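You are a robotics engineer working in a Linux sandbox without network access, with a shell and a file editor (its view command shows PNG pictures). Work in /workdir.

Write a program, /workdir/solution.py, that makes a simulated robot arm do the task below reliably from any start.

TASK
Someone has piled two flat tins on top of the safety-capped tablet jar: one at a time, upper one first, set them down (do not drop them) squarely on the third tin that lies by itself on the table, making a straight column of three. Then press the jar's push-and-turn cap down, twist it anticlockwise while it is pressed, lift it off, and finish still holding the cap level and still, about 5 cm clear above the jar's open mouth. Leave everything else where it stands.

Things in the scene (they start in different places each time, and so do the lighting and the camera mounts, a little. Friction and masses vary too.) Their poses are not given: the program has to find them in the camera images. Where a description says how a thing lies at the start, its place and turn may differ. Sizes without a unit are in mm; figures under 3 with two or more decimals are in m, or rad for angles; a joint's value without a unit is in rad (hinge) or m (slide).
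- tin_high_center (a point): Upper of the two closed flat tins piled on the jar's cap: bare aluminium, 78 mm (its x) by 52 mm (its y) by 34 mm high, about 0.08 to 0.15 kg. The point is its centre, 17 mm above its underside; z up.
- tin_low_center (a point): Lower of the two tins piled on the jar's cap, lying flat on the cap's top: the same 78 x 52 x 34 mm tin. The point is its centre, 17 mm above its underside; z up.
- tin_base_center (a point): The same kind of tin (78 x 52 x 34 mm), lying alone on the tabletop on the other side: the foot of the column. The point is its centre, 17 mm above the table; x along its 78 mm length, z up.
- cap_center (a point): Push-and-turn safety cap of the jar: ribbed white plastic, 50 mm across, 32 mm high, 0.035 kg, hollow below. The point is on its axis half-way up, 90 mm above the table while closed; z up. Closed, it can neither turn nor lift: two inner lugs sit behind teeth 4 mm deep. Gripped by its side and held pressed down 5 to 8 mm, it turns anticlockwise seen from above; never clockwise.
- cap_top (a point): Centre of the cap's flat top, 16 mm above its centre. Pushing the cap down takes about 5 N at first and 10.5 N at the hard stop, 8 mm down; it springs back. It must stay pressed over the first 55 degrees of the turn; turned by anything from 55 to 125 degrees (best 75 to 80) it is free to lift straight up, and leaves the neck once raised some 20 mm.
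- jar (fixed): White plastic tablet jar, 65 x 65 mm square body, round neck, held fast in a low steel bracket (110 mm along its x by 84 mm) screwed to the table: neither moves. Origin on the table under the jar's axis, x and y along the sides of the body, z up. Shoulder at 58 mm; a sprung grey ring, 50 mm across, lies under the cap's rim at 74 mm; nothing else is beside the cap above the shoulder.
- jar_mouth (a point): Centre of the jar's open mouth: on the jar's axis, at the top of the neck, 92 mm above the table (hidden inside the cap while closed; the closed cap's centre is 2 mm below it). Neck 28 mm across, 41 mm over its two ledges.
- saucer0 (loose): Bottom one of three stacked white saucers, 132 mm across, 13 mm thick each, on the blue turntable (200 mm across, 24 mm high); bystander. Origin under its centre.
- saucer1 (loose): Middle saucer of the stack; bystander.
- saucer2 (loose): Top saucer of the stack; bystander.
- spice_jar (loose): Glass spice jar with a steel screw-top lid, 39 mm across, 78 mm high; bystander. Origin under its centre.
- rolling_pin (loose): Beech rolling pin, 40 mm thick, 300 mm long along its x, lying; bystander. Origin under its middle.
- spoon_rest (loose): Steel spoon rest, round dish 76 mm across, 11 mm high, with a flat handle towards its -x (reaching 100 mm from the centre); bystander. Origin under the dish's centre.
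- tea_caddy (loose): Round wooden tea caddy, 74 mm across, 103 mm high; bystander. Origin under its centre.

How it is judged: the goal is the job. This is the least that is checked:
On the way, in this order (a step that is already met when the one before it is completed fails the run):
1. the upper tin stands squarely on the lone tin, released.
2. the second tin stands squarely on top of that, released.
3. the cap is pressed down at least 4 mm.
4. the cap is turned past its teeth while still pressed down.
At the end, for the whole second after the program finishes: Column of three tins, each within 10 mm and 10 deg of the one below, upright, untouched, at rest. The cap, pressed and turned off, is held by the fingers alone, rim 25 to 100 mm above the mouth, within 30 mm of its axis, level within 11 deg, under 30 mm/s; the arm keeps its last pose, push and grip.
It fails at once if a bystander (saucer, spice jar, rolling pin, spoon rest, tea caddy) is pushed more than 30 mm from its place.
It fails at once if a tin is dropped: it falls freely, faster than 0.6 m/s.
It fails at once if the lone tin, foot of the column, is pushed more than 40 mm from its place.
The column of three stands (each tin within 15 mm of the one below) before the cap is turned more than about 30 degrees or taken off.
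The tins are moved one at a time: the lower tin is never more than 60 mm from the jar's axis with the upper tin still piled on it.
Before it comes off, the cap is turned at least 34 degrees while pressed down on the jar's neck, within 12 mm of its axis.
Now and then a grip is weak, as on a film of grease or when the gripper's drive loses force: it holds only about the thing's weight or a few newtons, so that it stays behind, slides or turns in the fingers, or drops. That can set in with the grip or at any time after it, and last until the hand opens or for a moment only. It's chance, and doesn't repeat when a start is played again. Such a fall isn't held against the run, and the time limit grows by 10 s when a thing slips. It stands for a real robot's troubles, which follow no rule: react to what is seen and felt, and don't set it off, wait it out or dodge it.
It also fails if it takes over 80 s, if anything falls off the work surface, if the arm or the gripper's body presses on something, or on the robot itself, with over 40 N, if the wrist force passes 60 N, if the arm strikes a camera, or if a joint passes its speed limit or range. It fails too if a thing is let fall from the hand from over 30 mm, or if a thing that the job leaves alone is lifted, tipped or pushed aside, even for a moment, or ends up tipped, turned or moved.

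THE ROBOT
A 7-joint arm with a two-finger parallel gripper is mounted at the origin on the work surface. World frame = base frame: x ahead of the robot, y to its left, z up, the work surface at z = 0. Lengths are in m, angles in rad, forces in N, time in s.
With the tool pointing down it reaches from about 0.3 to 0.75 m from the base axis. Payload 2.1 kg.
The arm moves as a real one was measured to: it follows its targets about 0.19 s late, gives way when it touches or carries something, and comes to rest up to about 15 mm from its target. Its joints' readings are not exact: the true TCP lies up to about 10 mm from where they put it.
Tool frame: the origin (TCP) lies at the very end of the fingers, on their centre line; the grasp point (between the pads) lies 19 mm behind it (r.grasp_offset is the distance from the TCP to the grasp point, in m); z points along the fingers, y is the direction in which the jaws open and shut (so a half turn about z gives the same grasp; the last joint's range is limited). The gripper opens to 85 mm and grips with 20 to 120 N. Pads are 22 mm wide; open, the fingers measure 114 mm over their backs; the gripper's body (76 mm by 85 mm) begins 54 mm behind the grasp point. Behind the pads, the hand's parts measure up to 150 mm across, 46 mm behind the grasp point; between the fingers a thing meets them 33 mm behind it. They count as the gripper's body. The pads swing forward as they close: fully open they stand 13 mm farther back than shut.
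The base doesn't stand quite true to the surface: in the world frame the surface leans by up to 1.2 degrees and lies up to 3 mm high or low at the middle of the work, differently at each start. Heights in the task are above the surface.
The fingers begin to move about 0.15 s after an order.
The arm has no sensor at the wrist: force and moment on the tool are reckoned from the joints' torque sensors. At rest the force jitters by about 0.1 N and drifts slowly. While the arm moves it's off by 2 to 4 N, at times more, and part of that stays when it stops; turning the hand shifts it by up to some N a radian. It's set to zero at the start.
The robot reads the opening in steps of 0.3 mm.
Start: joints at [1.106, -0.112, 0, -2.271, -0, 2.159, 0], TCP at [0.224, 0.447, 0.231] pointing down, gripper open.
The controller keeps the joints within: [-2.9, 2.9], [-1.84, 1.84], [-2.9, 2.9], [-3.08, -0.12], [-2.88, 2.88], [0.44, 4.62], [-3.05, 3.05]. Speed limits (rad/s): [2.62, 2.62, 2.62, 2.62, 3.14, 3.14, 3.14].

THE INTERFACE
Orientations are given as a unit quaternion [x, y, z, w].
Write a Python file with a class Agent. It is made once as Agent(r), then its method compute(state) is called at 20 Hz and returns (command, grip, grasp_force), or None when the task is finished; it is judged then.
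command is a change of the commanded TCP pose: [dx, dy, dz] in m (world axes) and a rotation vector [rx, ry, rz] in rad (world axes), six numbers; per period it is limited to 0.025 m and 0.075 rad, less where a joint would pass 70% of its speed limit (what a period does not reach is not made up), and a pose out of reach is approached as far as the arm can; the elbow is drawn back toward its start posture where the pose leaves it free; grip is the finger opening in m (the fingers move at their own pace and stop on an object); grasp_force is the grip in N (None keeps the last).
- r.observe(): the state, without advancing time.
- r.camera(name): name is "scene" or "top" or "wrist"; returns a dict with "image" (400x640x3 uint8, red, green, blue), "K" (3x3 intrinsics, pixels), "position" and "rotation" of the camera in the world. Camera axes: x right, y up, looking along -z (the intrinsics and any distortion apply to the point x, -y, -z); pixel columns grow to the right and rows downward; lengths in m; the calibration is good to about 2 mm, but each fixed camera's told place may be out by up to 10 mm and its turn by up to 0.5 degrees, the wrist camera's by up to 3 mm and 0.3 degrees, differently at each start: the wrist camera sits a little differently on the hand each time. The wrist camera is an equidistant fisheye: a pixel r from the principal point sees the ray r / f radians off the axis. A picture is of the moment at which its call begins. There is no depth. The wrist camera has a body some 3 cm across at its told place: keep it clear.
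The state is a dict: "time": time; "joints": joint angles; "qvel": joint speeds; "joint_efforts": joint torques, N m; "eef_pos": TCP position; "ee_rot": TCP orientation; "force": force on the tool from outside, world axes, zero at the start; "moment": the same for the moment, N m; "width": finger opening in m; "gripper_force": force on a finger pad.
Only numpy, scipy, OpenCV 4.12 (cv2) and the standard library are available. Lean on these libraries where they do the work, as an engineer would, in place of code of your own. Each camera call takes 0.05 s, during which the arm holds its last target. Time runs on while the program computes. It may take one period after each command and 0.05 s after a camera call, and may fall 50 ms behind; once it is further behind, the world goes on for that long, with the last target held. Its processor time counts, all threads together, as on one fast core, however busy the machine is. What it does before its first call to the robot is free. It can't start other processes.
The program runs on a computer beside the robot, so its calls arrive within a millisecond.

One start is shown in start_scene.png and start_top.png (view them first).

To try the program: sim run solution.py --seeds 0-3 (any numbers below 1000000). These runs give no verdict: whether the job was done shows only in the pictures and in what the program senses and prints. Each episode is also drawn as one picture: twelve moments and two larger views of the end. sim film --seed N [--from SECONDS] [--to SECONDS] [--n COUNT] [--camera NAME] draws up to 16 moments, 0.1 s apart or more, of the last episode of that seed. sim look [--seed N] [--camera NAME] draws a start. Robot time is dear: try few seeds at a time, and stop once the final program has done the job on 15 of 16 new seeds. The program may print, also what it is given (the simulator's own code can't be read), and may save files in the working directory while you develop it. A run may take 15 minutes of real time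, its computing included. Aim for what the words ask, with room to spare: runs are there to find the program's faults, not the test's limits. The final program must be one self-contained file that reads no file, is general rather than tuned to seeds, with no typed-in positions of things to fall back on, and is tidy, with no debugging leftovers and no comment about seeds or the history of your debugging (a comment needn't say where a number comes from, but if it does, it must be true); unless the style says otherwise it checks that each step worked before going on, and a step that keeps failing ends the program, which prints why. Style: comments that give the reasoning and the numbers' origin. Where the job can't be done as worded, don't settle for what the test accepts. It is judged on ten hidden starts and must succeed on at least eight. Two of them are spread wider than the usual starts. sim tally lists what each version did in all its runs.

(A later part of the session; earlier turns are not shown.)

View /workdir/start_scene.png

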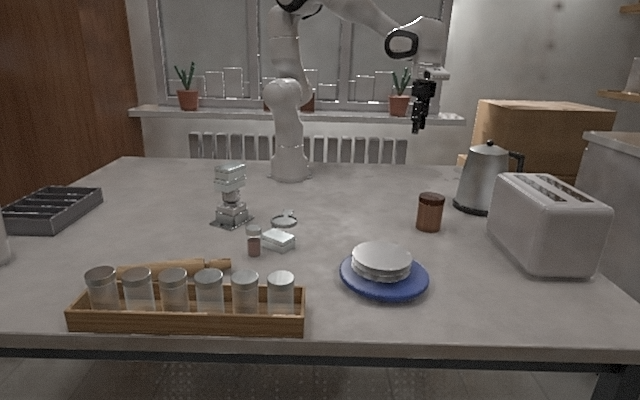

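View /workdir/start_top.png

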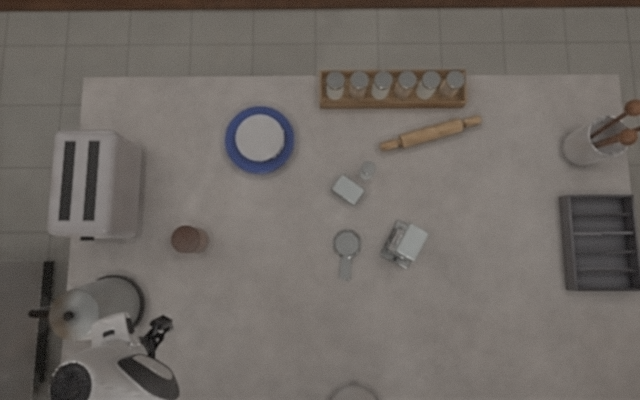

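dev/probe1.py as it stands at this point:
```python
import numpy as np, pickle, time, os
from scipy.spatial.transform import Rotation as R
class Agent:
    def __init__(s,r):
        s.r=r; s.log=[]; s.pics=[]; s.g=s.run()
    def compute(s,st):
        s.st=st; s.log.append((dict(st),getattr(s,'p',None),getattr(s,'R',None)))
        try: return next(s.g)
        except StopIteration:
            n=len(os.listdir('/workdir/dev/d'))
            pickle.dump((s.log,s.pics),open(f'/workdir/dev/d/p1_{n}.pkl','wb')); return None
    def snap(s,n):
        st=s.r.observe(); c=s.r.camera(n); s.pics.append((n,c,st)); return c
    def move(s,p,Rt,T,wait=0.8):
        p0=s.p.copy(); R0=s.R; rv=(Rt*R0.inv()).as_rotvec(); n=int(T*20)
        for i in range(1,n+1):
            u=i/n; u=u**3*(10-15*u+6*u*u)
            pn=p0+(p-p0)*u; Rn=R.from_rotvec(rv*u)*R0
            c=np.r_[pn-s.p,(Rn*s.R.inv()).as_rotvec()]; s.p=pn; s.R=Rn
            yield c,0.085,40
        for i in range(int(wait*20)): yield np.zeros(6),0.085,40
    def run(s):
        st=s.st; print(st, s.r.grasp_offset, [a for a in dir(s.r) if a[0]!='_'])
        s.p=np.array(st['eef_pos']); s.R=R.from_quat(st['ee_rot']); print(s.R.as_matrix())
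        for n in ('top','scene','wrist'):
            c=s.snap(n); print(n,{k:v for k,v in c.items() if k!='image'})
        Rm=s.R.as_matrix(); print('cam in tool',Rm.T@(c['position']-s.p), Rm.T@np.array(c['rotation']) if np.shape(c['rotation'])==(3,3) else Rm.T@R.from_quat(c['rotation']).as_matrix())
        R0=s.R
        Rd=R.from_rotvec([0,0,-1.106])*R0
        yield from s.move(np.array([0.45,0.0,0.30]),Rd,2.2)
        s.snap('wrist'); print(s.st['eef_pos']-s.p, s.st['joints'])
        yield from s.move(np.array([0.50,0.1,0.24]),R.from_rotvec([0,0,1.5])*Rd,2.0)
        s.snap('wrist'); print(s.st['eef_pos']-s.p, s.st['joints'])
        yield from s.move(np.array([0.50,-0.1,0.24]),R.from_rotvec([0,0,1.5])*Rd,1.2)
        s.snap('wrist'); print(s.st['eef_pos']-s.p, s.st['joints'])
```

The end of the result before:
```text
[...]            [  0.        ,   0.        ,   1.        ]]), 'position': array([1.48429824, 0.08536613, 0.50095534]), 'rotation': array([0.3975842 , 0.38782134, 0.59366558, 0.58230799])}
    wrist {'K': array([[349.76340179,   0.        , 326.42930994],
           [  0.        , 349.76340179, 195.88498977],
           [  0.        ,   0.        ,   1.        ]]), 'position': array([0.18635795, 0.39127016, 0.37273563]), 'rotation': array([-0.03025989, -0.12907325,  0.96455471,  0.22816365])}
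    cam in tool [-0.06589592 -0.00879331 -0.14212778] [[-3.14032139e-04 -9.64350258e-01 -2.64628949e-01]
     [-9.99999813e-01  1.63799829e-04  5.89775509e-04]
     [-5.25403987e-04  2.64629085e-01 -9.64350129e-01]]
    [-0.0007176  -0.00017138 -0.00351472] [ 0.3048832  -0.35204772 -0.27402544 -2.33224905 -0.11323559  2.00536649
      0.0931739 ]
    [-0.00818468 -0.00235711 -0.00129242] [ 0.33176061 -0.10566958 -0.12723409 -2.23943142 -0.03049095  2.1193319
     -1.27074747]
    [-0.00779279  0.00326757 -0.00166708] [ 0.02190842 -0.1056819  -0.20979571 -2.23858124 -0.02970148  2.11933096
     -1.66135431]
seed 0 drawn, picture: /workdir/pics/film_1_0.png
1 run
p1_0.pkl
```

```bash
cd /workdir; python3 -c "
import cv2,numpy as np,pickle
log,pics=pickle.load(open('dev/d/p1_0.pkl','rb'))
I=[cv2.resize(p[1]['image'][...,::-1],None,fx=1.5,fy=1.5,interpolation=cv2.INTER_CUBIC) for p in pics[2:]]
cv2.imwrite('m1.png',np.vstack([np.hstack(I[i:i+2]) for i in (0,2)]))
from scipy.spatial.transform import Rotation as R
np.set_printoptions(precision=2,suppress=True,linewidth=170)
for st,p,Rr in log[1::4]: print(round(st['time'],2),(st['eef_pos']-p)*1e3,np.degrees((R.from_quat(st['ee_rot'])*Rr.inv()).as_rotvec()),st['force'],st['moment'])
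for n,c,st in pics[2:]:
  Rm=R.from_quat(st['ee_rot']); print(Rm.inv().apply(c['position']-st['eef_pos'])*1e3,(Rm.inv()*R.from_quat(c['rotation'])).as_rotvec(degrees=True))
"
```

View /workdir/m1.png

View /workdir/pics/film_1_0.png

```text
0.2 [-0.02  0.05 -0.01] [ 0.   -0.    0.01] [-0.13 -0.03 -0.09] [0.   0.01 0.  ]
0.4 [-2.79  5.46 -0.88] [-0.    0.    0.78] [ 0.05 -0.04  0.16] [-0.03  0.    0.01]
0.6 [-11.15  24.25  -5.66] [-0.14  0.11  3.35] [-0.74  0.74 -0.89] [ 0.06  0.04 -0.01]
0.8 [-18.22  48.54 -12.58] [-0.19  0.35  6.14] [-1.    2.89 -0.96] [ 0.38  0.09 -0.05]
1.0 [-22.23  68.04 -15.62] [-0.01  0.46  8.53] [ 0.25  2.11 -1.47] [ 0.24 -0.12 -0.06]
1.2 [-23.71  76.53 -14.9 ] [-0.    0.41 10.11] [ 1.49  1.92 -1.21] [ 0.24 -0.29 -0.09]
1.4 [-24.02  74.64 -13.02] [ 0.23  0.22 10.52] [ 1.49  2.17 -2.09] [ 0.28 -0.29 -0.09]
1.6 [-23.66  64.68 -11.7 ] [ 0.68 -0.19  9.7 ] [ 2.58  0.58 -1.24] [ 0.03 -0.45 -0.11]
1.8 [-23.09  49.24 -11.7 ] [ 1.12 -0.65  7.82] [ 3.15 -2.51 -1.22] [-0.43 -0.51 -0.14]
2.0 [-18.2   31.26  -6.73] [ 1.35 -1.21  5.24] [ 2.76 -1.31 -1.95] [-0.26 -0.44 -0.14]
2.2 [-9.19 12.7  -3.88] [ 0.73 -1.34  2.78] [ 2.35 -1.3  -1.31] [-0.23 -0.39 -0.12]
2.4 [-1.97  0.3  -4.15] [ 0.1  -1.13  1.2 ] [ 1.7  -2.   -2.12] [-0.41 -0.24 -0.09]
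2.6 [-0.32 -1.1  -4.55] [-0.25 -1.    0.82] [ 2.17 -2.17 -1.79] [-0.42 -0.37 -0.13]
2.8 [-0.48 -0.07 -4.04] [-0.37 -1.01  0.6 ] [ 2.43 -2.67 -1.95] [-0.52 -0.39 -0.14]
3.0 [-0.62 -0.13 -3.58] [-0.44 -1.03  0.25] [ 2.81 -2.75 -1.88] [-0.49 -0.46 -0.16]
3.25 [-0.79 -0.16 -3.52] [-0.52 -1.   -0.15] [ 3.36 -2.91 -1.72] [-0.55 -0.55 -0.19]
3.45 [-1.69 -1.58 -2.67] [-0.57 -0.97 -1.56] [ 2.91 -2.97 -1.61] [-0.55 -0.49 -0.17]
3.65 [-5.02 -6.02  0.23] [-0.55 -0.85 -5.14] [ 2.5  -3.14 -1.89] [-0.58 -0.44 -0.16]
3.85 [-10.68 -11.76   4.17] [-0.57 -0.44 -9.64] [ 1.82 -3.89 -0.2 ] [-0.64 -0.35 -0.11]
4.05 [-16.33 -18.63   7.87] [ -0.71   0.13 -13.6 ] [ 1.08 -0.69 -0.51] [-0.07 -0.21 -0.07]
4.25 [-17.92 -21.88   9.43] [ -0.69   0.21 -15.72] [ 3.   -1.68  0.23] [-0.24 -0.55 -0.11]
4.45 [-17.77 -20.76   8.66] [ -0.67   0.28 -15.44] [ 0.61 -0.93 -1.37] [-0.22 -0.14  0.02]
4.65 [-16.19 -17.48   6.42] [ -0.68   0.39 -12.93] [-1.88 -0.52 -0.86] [-0.14  0.3   0.09]
4.85 [-13.5  -12.9    3.22] [-0.72  0.53 -8.84] [-1.85 -0.44 -0.88] [-0.11  0.26  0.06]
5.05 [-10.5   -8.21  -0.04] [-0.76  0.67 -4.41] [-2.56  0.03 -0.71] [-0.05  0.37  0.06]
5.25 [-8.59 -4.64 -1.82] [-0.78  0.75 -1.45] [-3.78 -1.33  0.02] [-0.23  0.62  0.12]
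5.45 [-8.23 -2.88 -1.58] [-0.77  0.72 -0.64] [-3.41 -1.02 -0.07] [-0.21  0.54  0.09]
5.65 [-8.25 -2.07 -1.39] [-0.78  0.7  -0.47] [-3.42 -0.93 -0.47] [-0.2   0.52  0.1 ]
5.85 [-8.22 -2.24 -1.33] [-0.78  0.69 -0.45] [-3.23 -0.82 -0.61] [-0.16  0.48  0.1 ]
6.1 [-8.18 -2.23 -1.26] [-0.78  0.68 -0.45] [-3.16 -0.67 -0.59] [-0.17  0.48  0.09]
6.3 [-8.03  9.77 -1.23] [-0.79  0.68 -0.43] [-3.19  0.18 -0.78] [-0.04  0.47  0.06]
6.5 [-5.76 39.63 -1.23] [-0.77  0.7  -0.33] [-3.39  1.88  0.11] [0.18 0.54 0.02]
6.7 [-0.64 59.08 -1.58] [-0.55  0.83 -0.45] [-1.55  3.67 -1.15] [ 0.49  0.19 -0.11]
6.9 [ 0.61 49.89 -2.29] [-0.1   0.97 -0.82] [-2.31  1.09  1.85] [ 0.23  0.46 -0.05]
7.1 [-4.51 23.45 -2.8 ] [ 0.26  1.02 -1.02] [-3.4   0.85 -0.3 ] [ 0.18  0.53 -0.03]
7.3 [-8.12  3.45 -2.49] [ 0.35  0.96 -0.93] [-1.44  0.17 -1.37] [-0.01  0.14 -0.03]
7.5 [-8.09  2.26 -2.17] [ 0.33  0.92 -0.72] [-1.08  0.54 -1.24] [ 0.03  0.08 -0.02]
7.7 [-7.69  4.12 -1.98] [ 0.24  0.92 -0.48] [-0.72  0.97 -1.45] [ 0.08  0.02 -0.03]
7.9 [-7.73  3.72 -1.8 ] [ 0.15  0.91 -0.51] [-0.5   1.16 -1.43] [ 0.12 -0.03 -0.05]
[ -65.9    -8.8  -142.13] [ 119.08 -119.11  -16.08]
[ -65.9    -8.8  -142.13] [ 119.08 -119.11  -16.08]
[ -65.9    -8.8  -142.13] [ 119.08 -119.11  -16.08]
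[ -65.9    -8.8  -142.13] [ 119.08 -119.11  -16.08]
```

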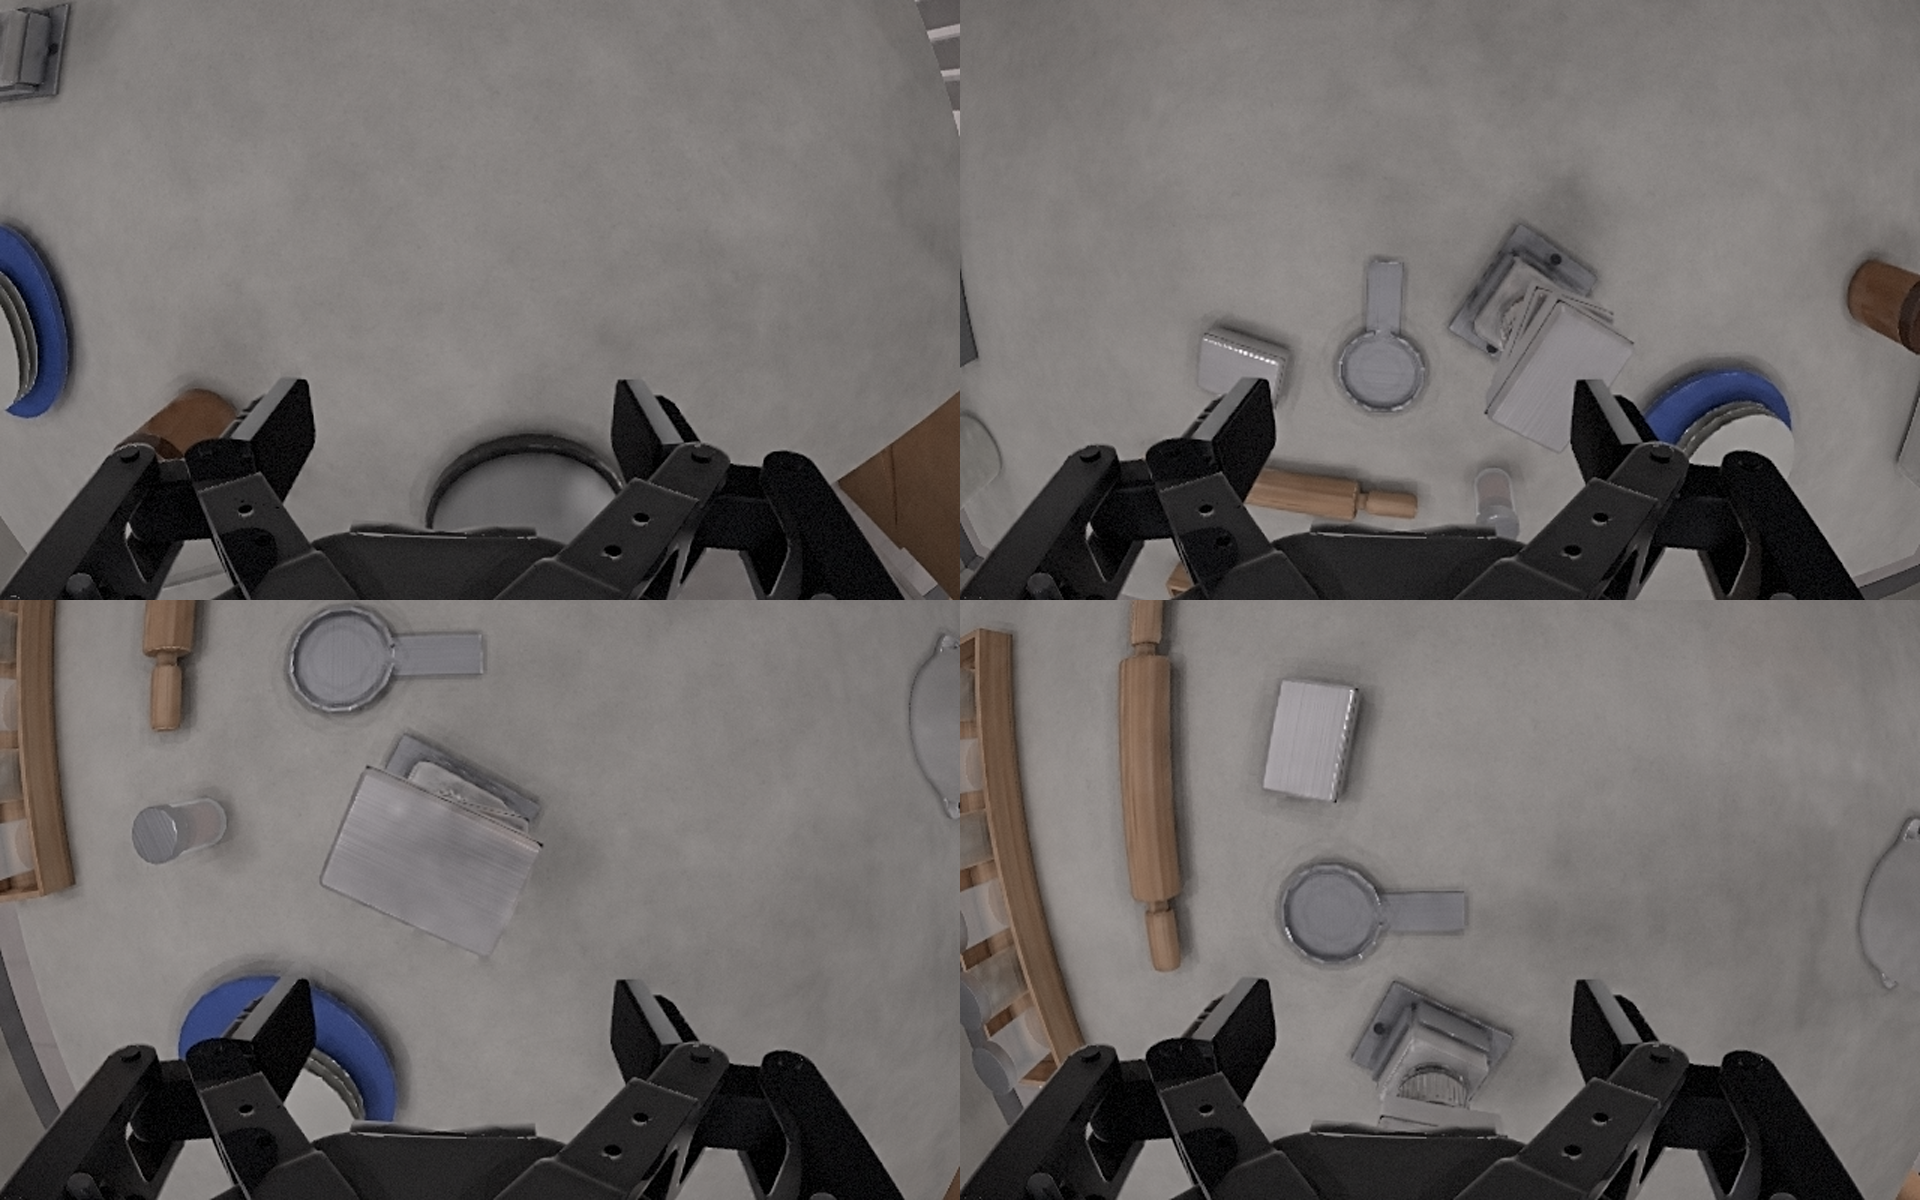

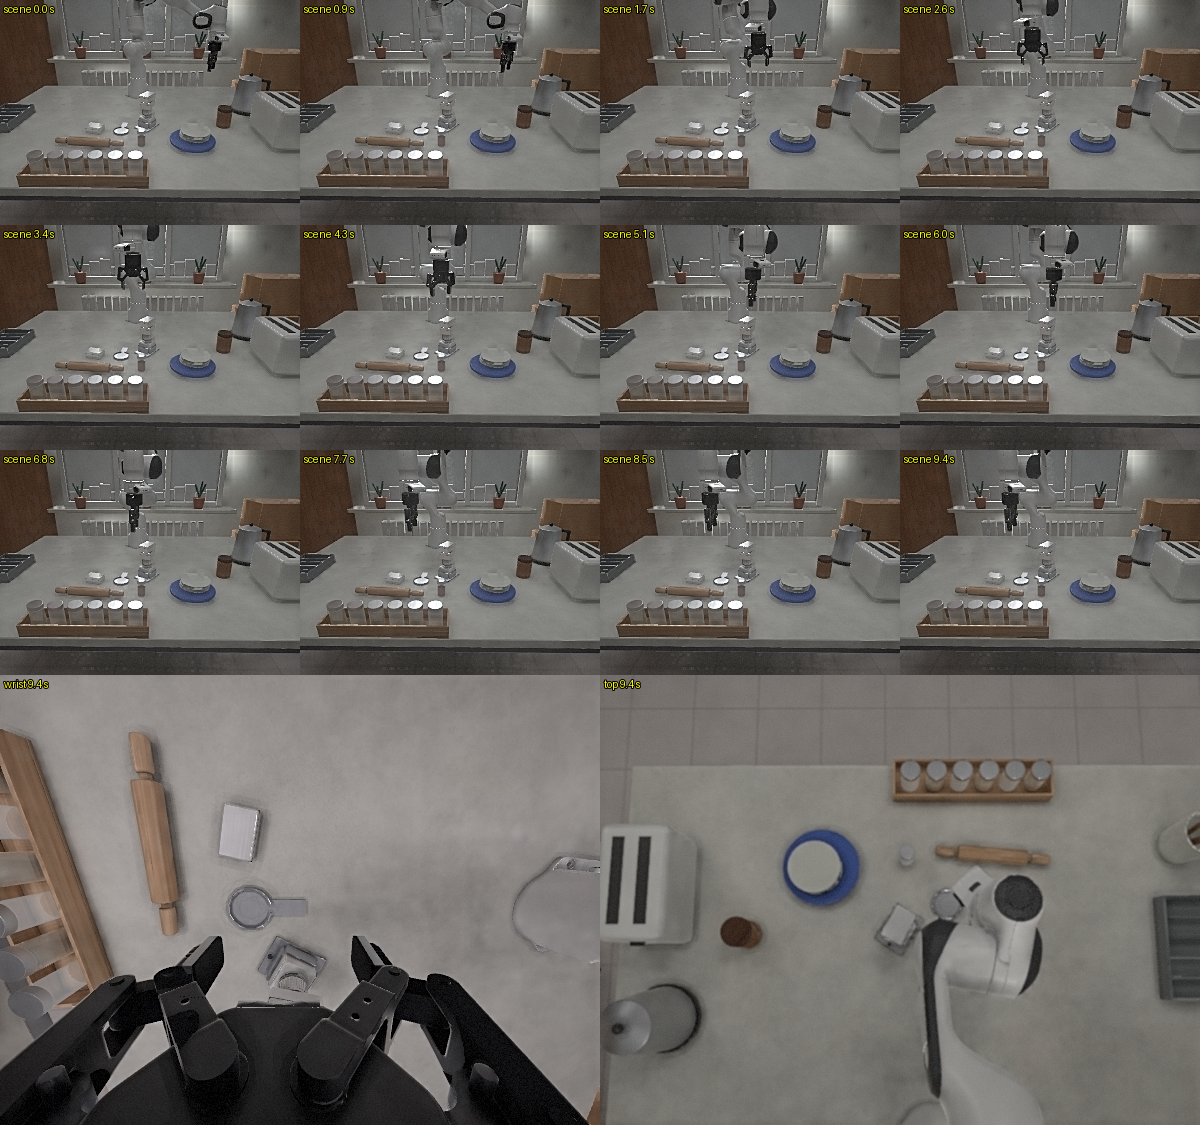

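```bash
cd /workdir; python3 - <<'E'
import cv2,numpy as np,pickle
log,pics=pickle.load(open('dev/d/p1_0.pkl','rb'))
def z(i,x,y,w,f): return cv2.resize(pics[i][1]['image'][y:y+w,x:x+w,::-1],(640,640),interpolation=cv2.INTER_CUBIC)
cv2.imwrite('m1.png',np.vstack([np.hstack([z(3,310,135,180,4),z(4,195,75,180,4),z(5,180,40,110,4)]),np.hstack([z(5,245,240,130,4),z(1,260,145,100,4),z(0,290,175,80,4)])]))
E
cat > dev/probe2.py <<'E'
exec(open('/workdir/dev/probe1.py').read().split('    def run(s):')[0].replace('p1_','p2_'))
def run(s):
        st=s.st
        s.p=np.array(st['eef_pos']); s.R=R.from_quat(st['ee_rot'])
        s.snap('top'); s.snap('scene')
        Rd=R.from_rotvec([np.pi,0,0])
        yield from s.move(np.array([0.57,0.10,0.36]),Rd,1.9,0.4)
        s.snap('wrist')
        yield from s.move(np.array([0.57,-0.12,0.36]),Rd,1.0,0.4)
        s.snap('wrist')
Agent.run=run
E
python3 - <<'E'
s=open('/workdir/dev/probe1.py').read().split('    def run(s):')[0].replace('p1_','p2_')
t=open('/workdir/dev/probe2.py').read().split('\n',1)[1]
s=s.replace("n=len(os.listdir('/workdir/dev/d'))","n='%d'%(abs(s.pics[0][1]['position'][0])*1e7)")
open('/workdir/dev/probe2.py','w').write(s+t)
E
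sim run dev/probe2.py --seeds 1-10 | grep -v picture; ls dev/d
```

View /workdir/m1.png

```text
seed 1: ran (5.2 s)
  peaks (forces smoothed over 0.04 s; joint_speed as a share of its limit): {'wrist_N': 2.21, 'joint_speed': 0.27}
seed 2: ran (5.2 s)
  peaks (forces smoothed over 0.04 s; joint_speed as a share of its limit): {'wrist_N': 2.23, 'joint_speed': 0.27}
seed 3: ran (5.2 s)
  peaks (forces smoothed over 0.04 s; joint_speed as a share of its limit): {'wrist_N': 2.23, 'joint_speed': 0.27}
seed 4: ran (5.2 s)
  peaks (forces smoothed over 0.04 s; joint_speed as a share of its limit): {'wrist_N': 2.21, 'joint_speed': 0.27}
seed 5: ran (5.2 s)
  peaks (forces smoothed over 0.04 s; joint_speed as a share of its limit): {'wrist_N': 2.22, 'joint_speed': 0.27}
seed 6: ran (5.2 s)
  peaks (forces smoothed over 0.04 s; joint_speed as a share of its limit): {'wrist_N': 2.22, 'joint_speed': 0.27}
seed 7: ran (5.2 s)
  peaks (forces smoothed over 0.04 s; joint_speed as a share of its limit): {'wrist_N': 2.22, 'joint_speed': 0.27}
seed 8: ran (5.2 s)
  peaks (forces smoothed over 0.04 s; joint_speed as a share of its limit): {'wrist_N': 2.23, 'joint_speed': 0.27}
seed 9: ran (5.2 s)
  peaks (forces smoothed over 0.04 s; joint_speed as a share of its limit): {'wrist_N': 2.21, 'joint_speed': 0.27}
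seed 10: ran (5.2 s)
  peaks (forces smoothed over 0.04 s; joint_speed as a share of its limit): {'wrist_N': 2.21, 'joint_speed': 0.27}
10 run
p1_0.pkl
p2_3790029.pkl
p2_3971737.pkl
p2_4053748.pkl
p2_4074135.pkl
p2_4117104.pkl
p2_4158924.pkl
p2_4269995.pkl
p2_4376621.pkl
p2_4503459.pkl
p2_4514776.pkl
```

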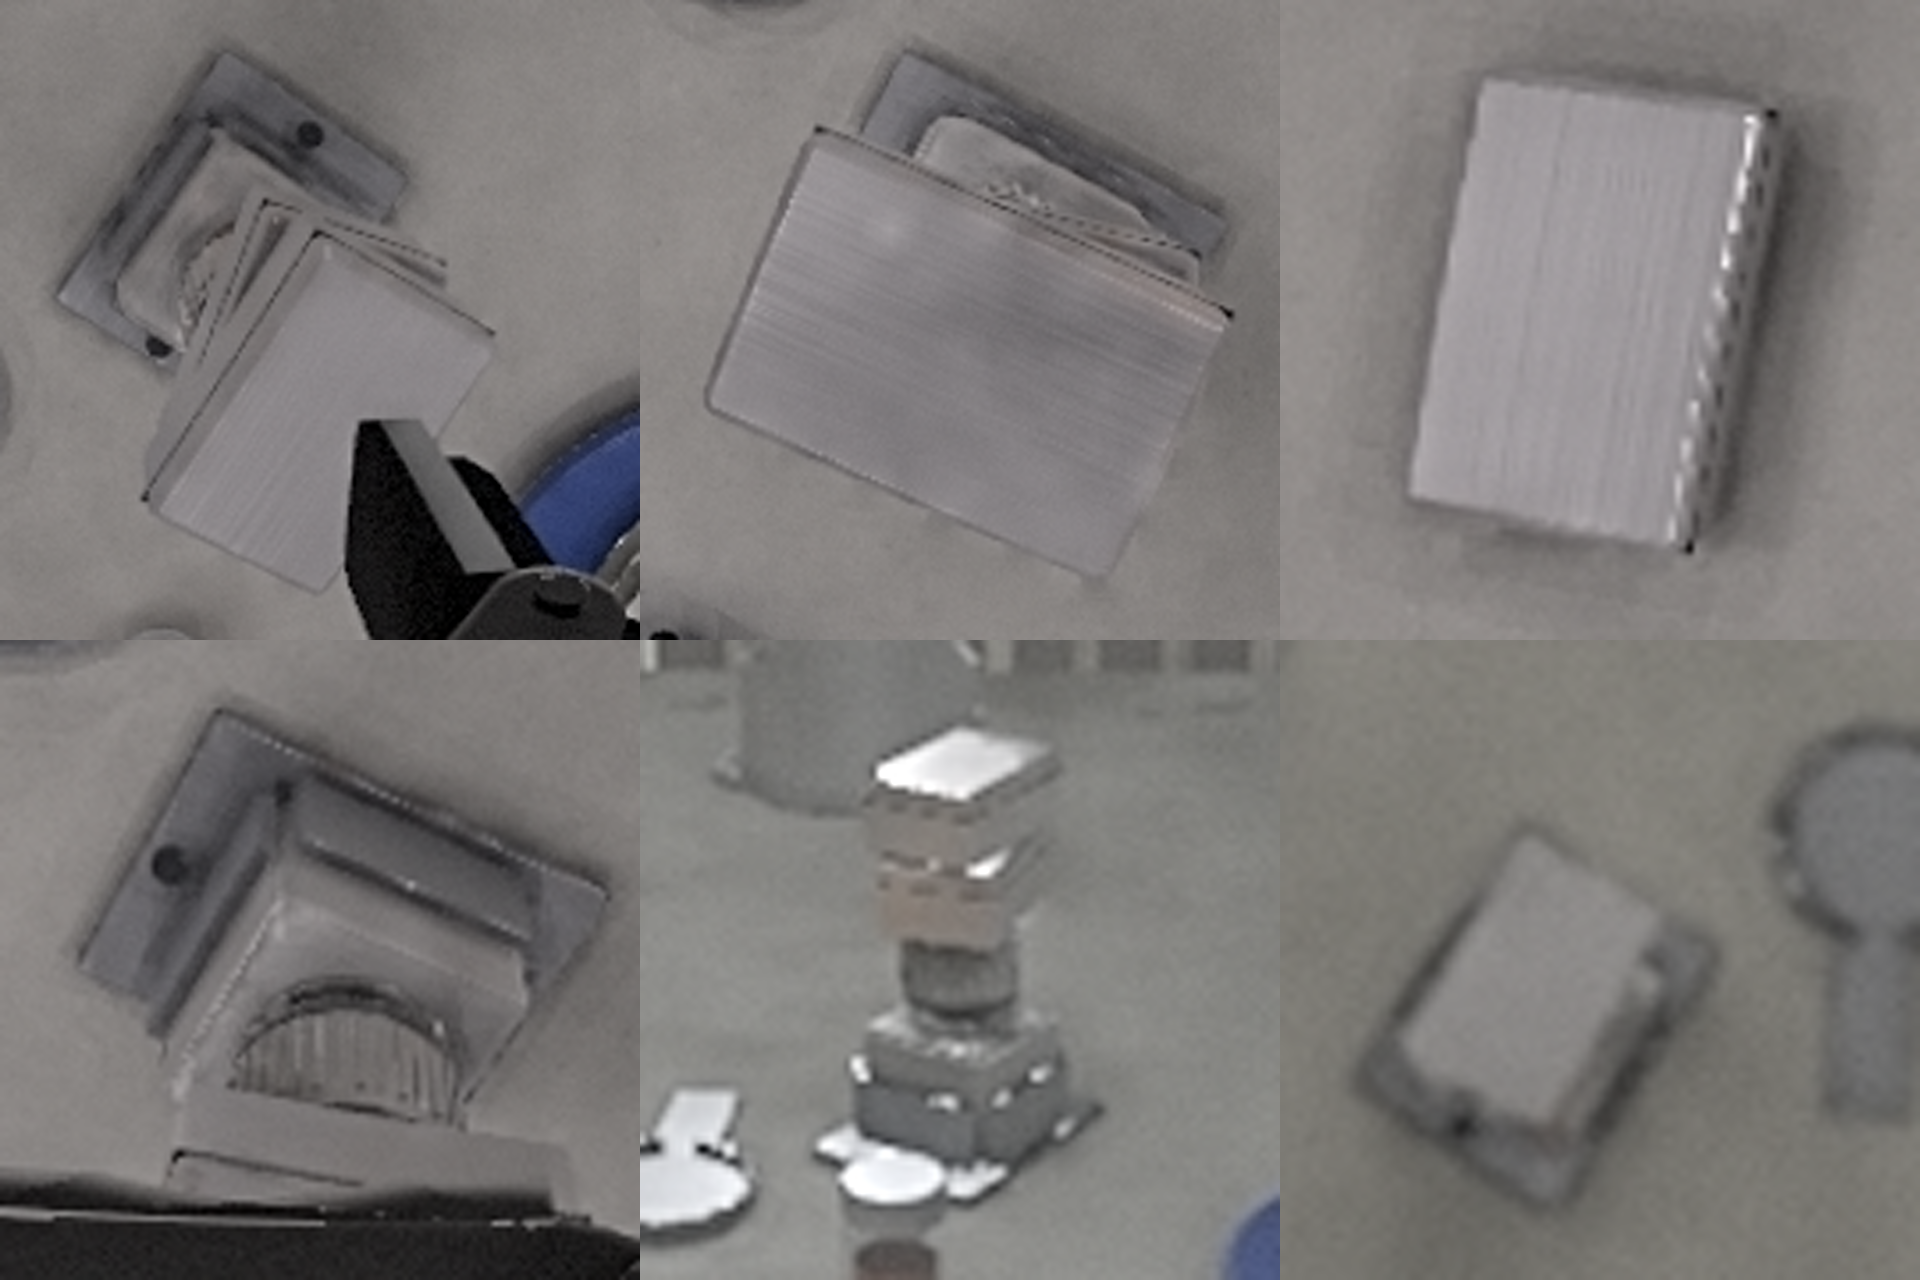

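```bash
cd /workdir; python3 - <<'E'
import cv2,numpy as np,pickle,glob,os
F=sorted(glob.glob('dev/d/p2_*'),key=os.path.getmtime)
I=[]
for f in F:
    log,pics=pickle.load(open(f,'rb')); I.append([p[1]['image'][...,::-1] for p in pics])
cv2.imwrite('m1.png',np.vstack([np.hstack([i[0],i[2],i[3]]) for i in I[:5]]))
cv2.imwrite('m2.png',np.vstack([np.hstack([i[0],i[2],i[3]]) for i in I[5:]]))
E
```

View /workdir/m1.png

View /workdir/m2.png

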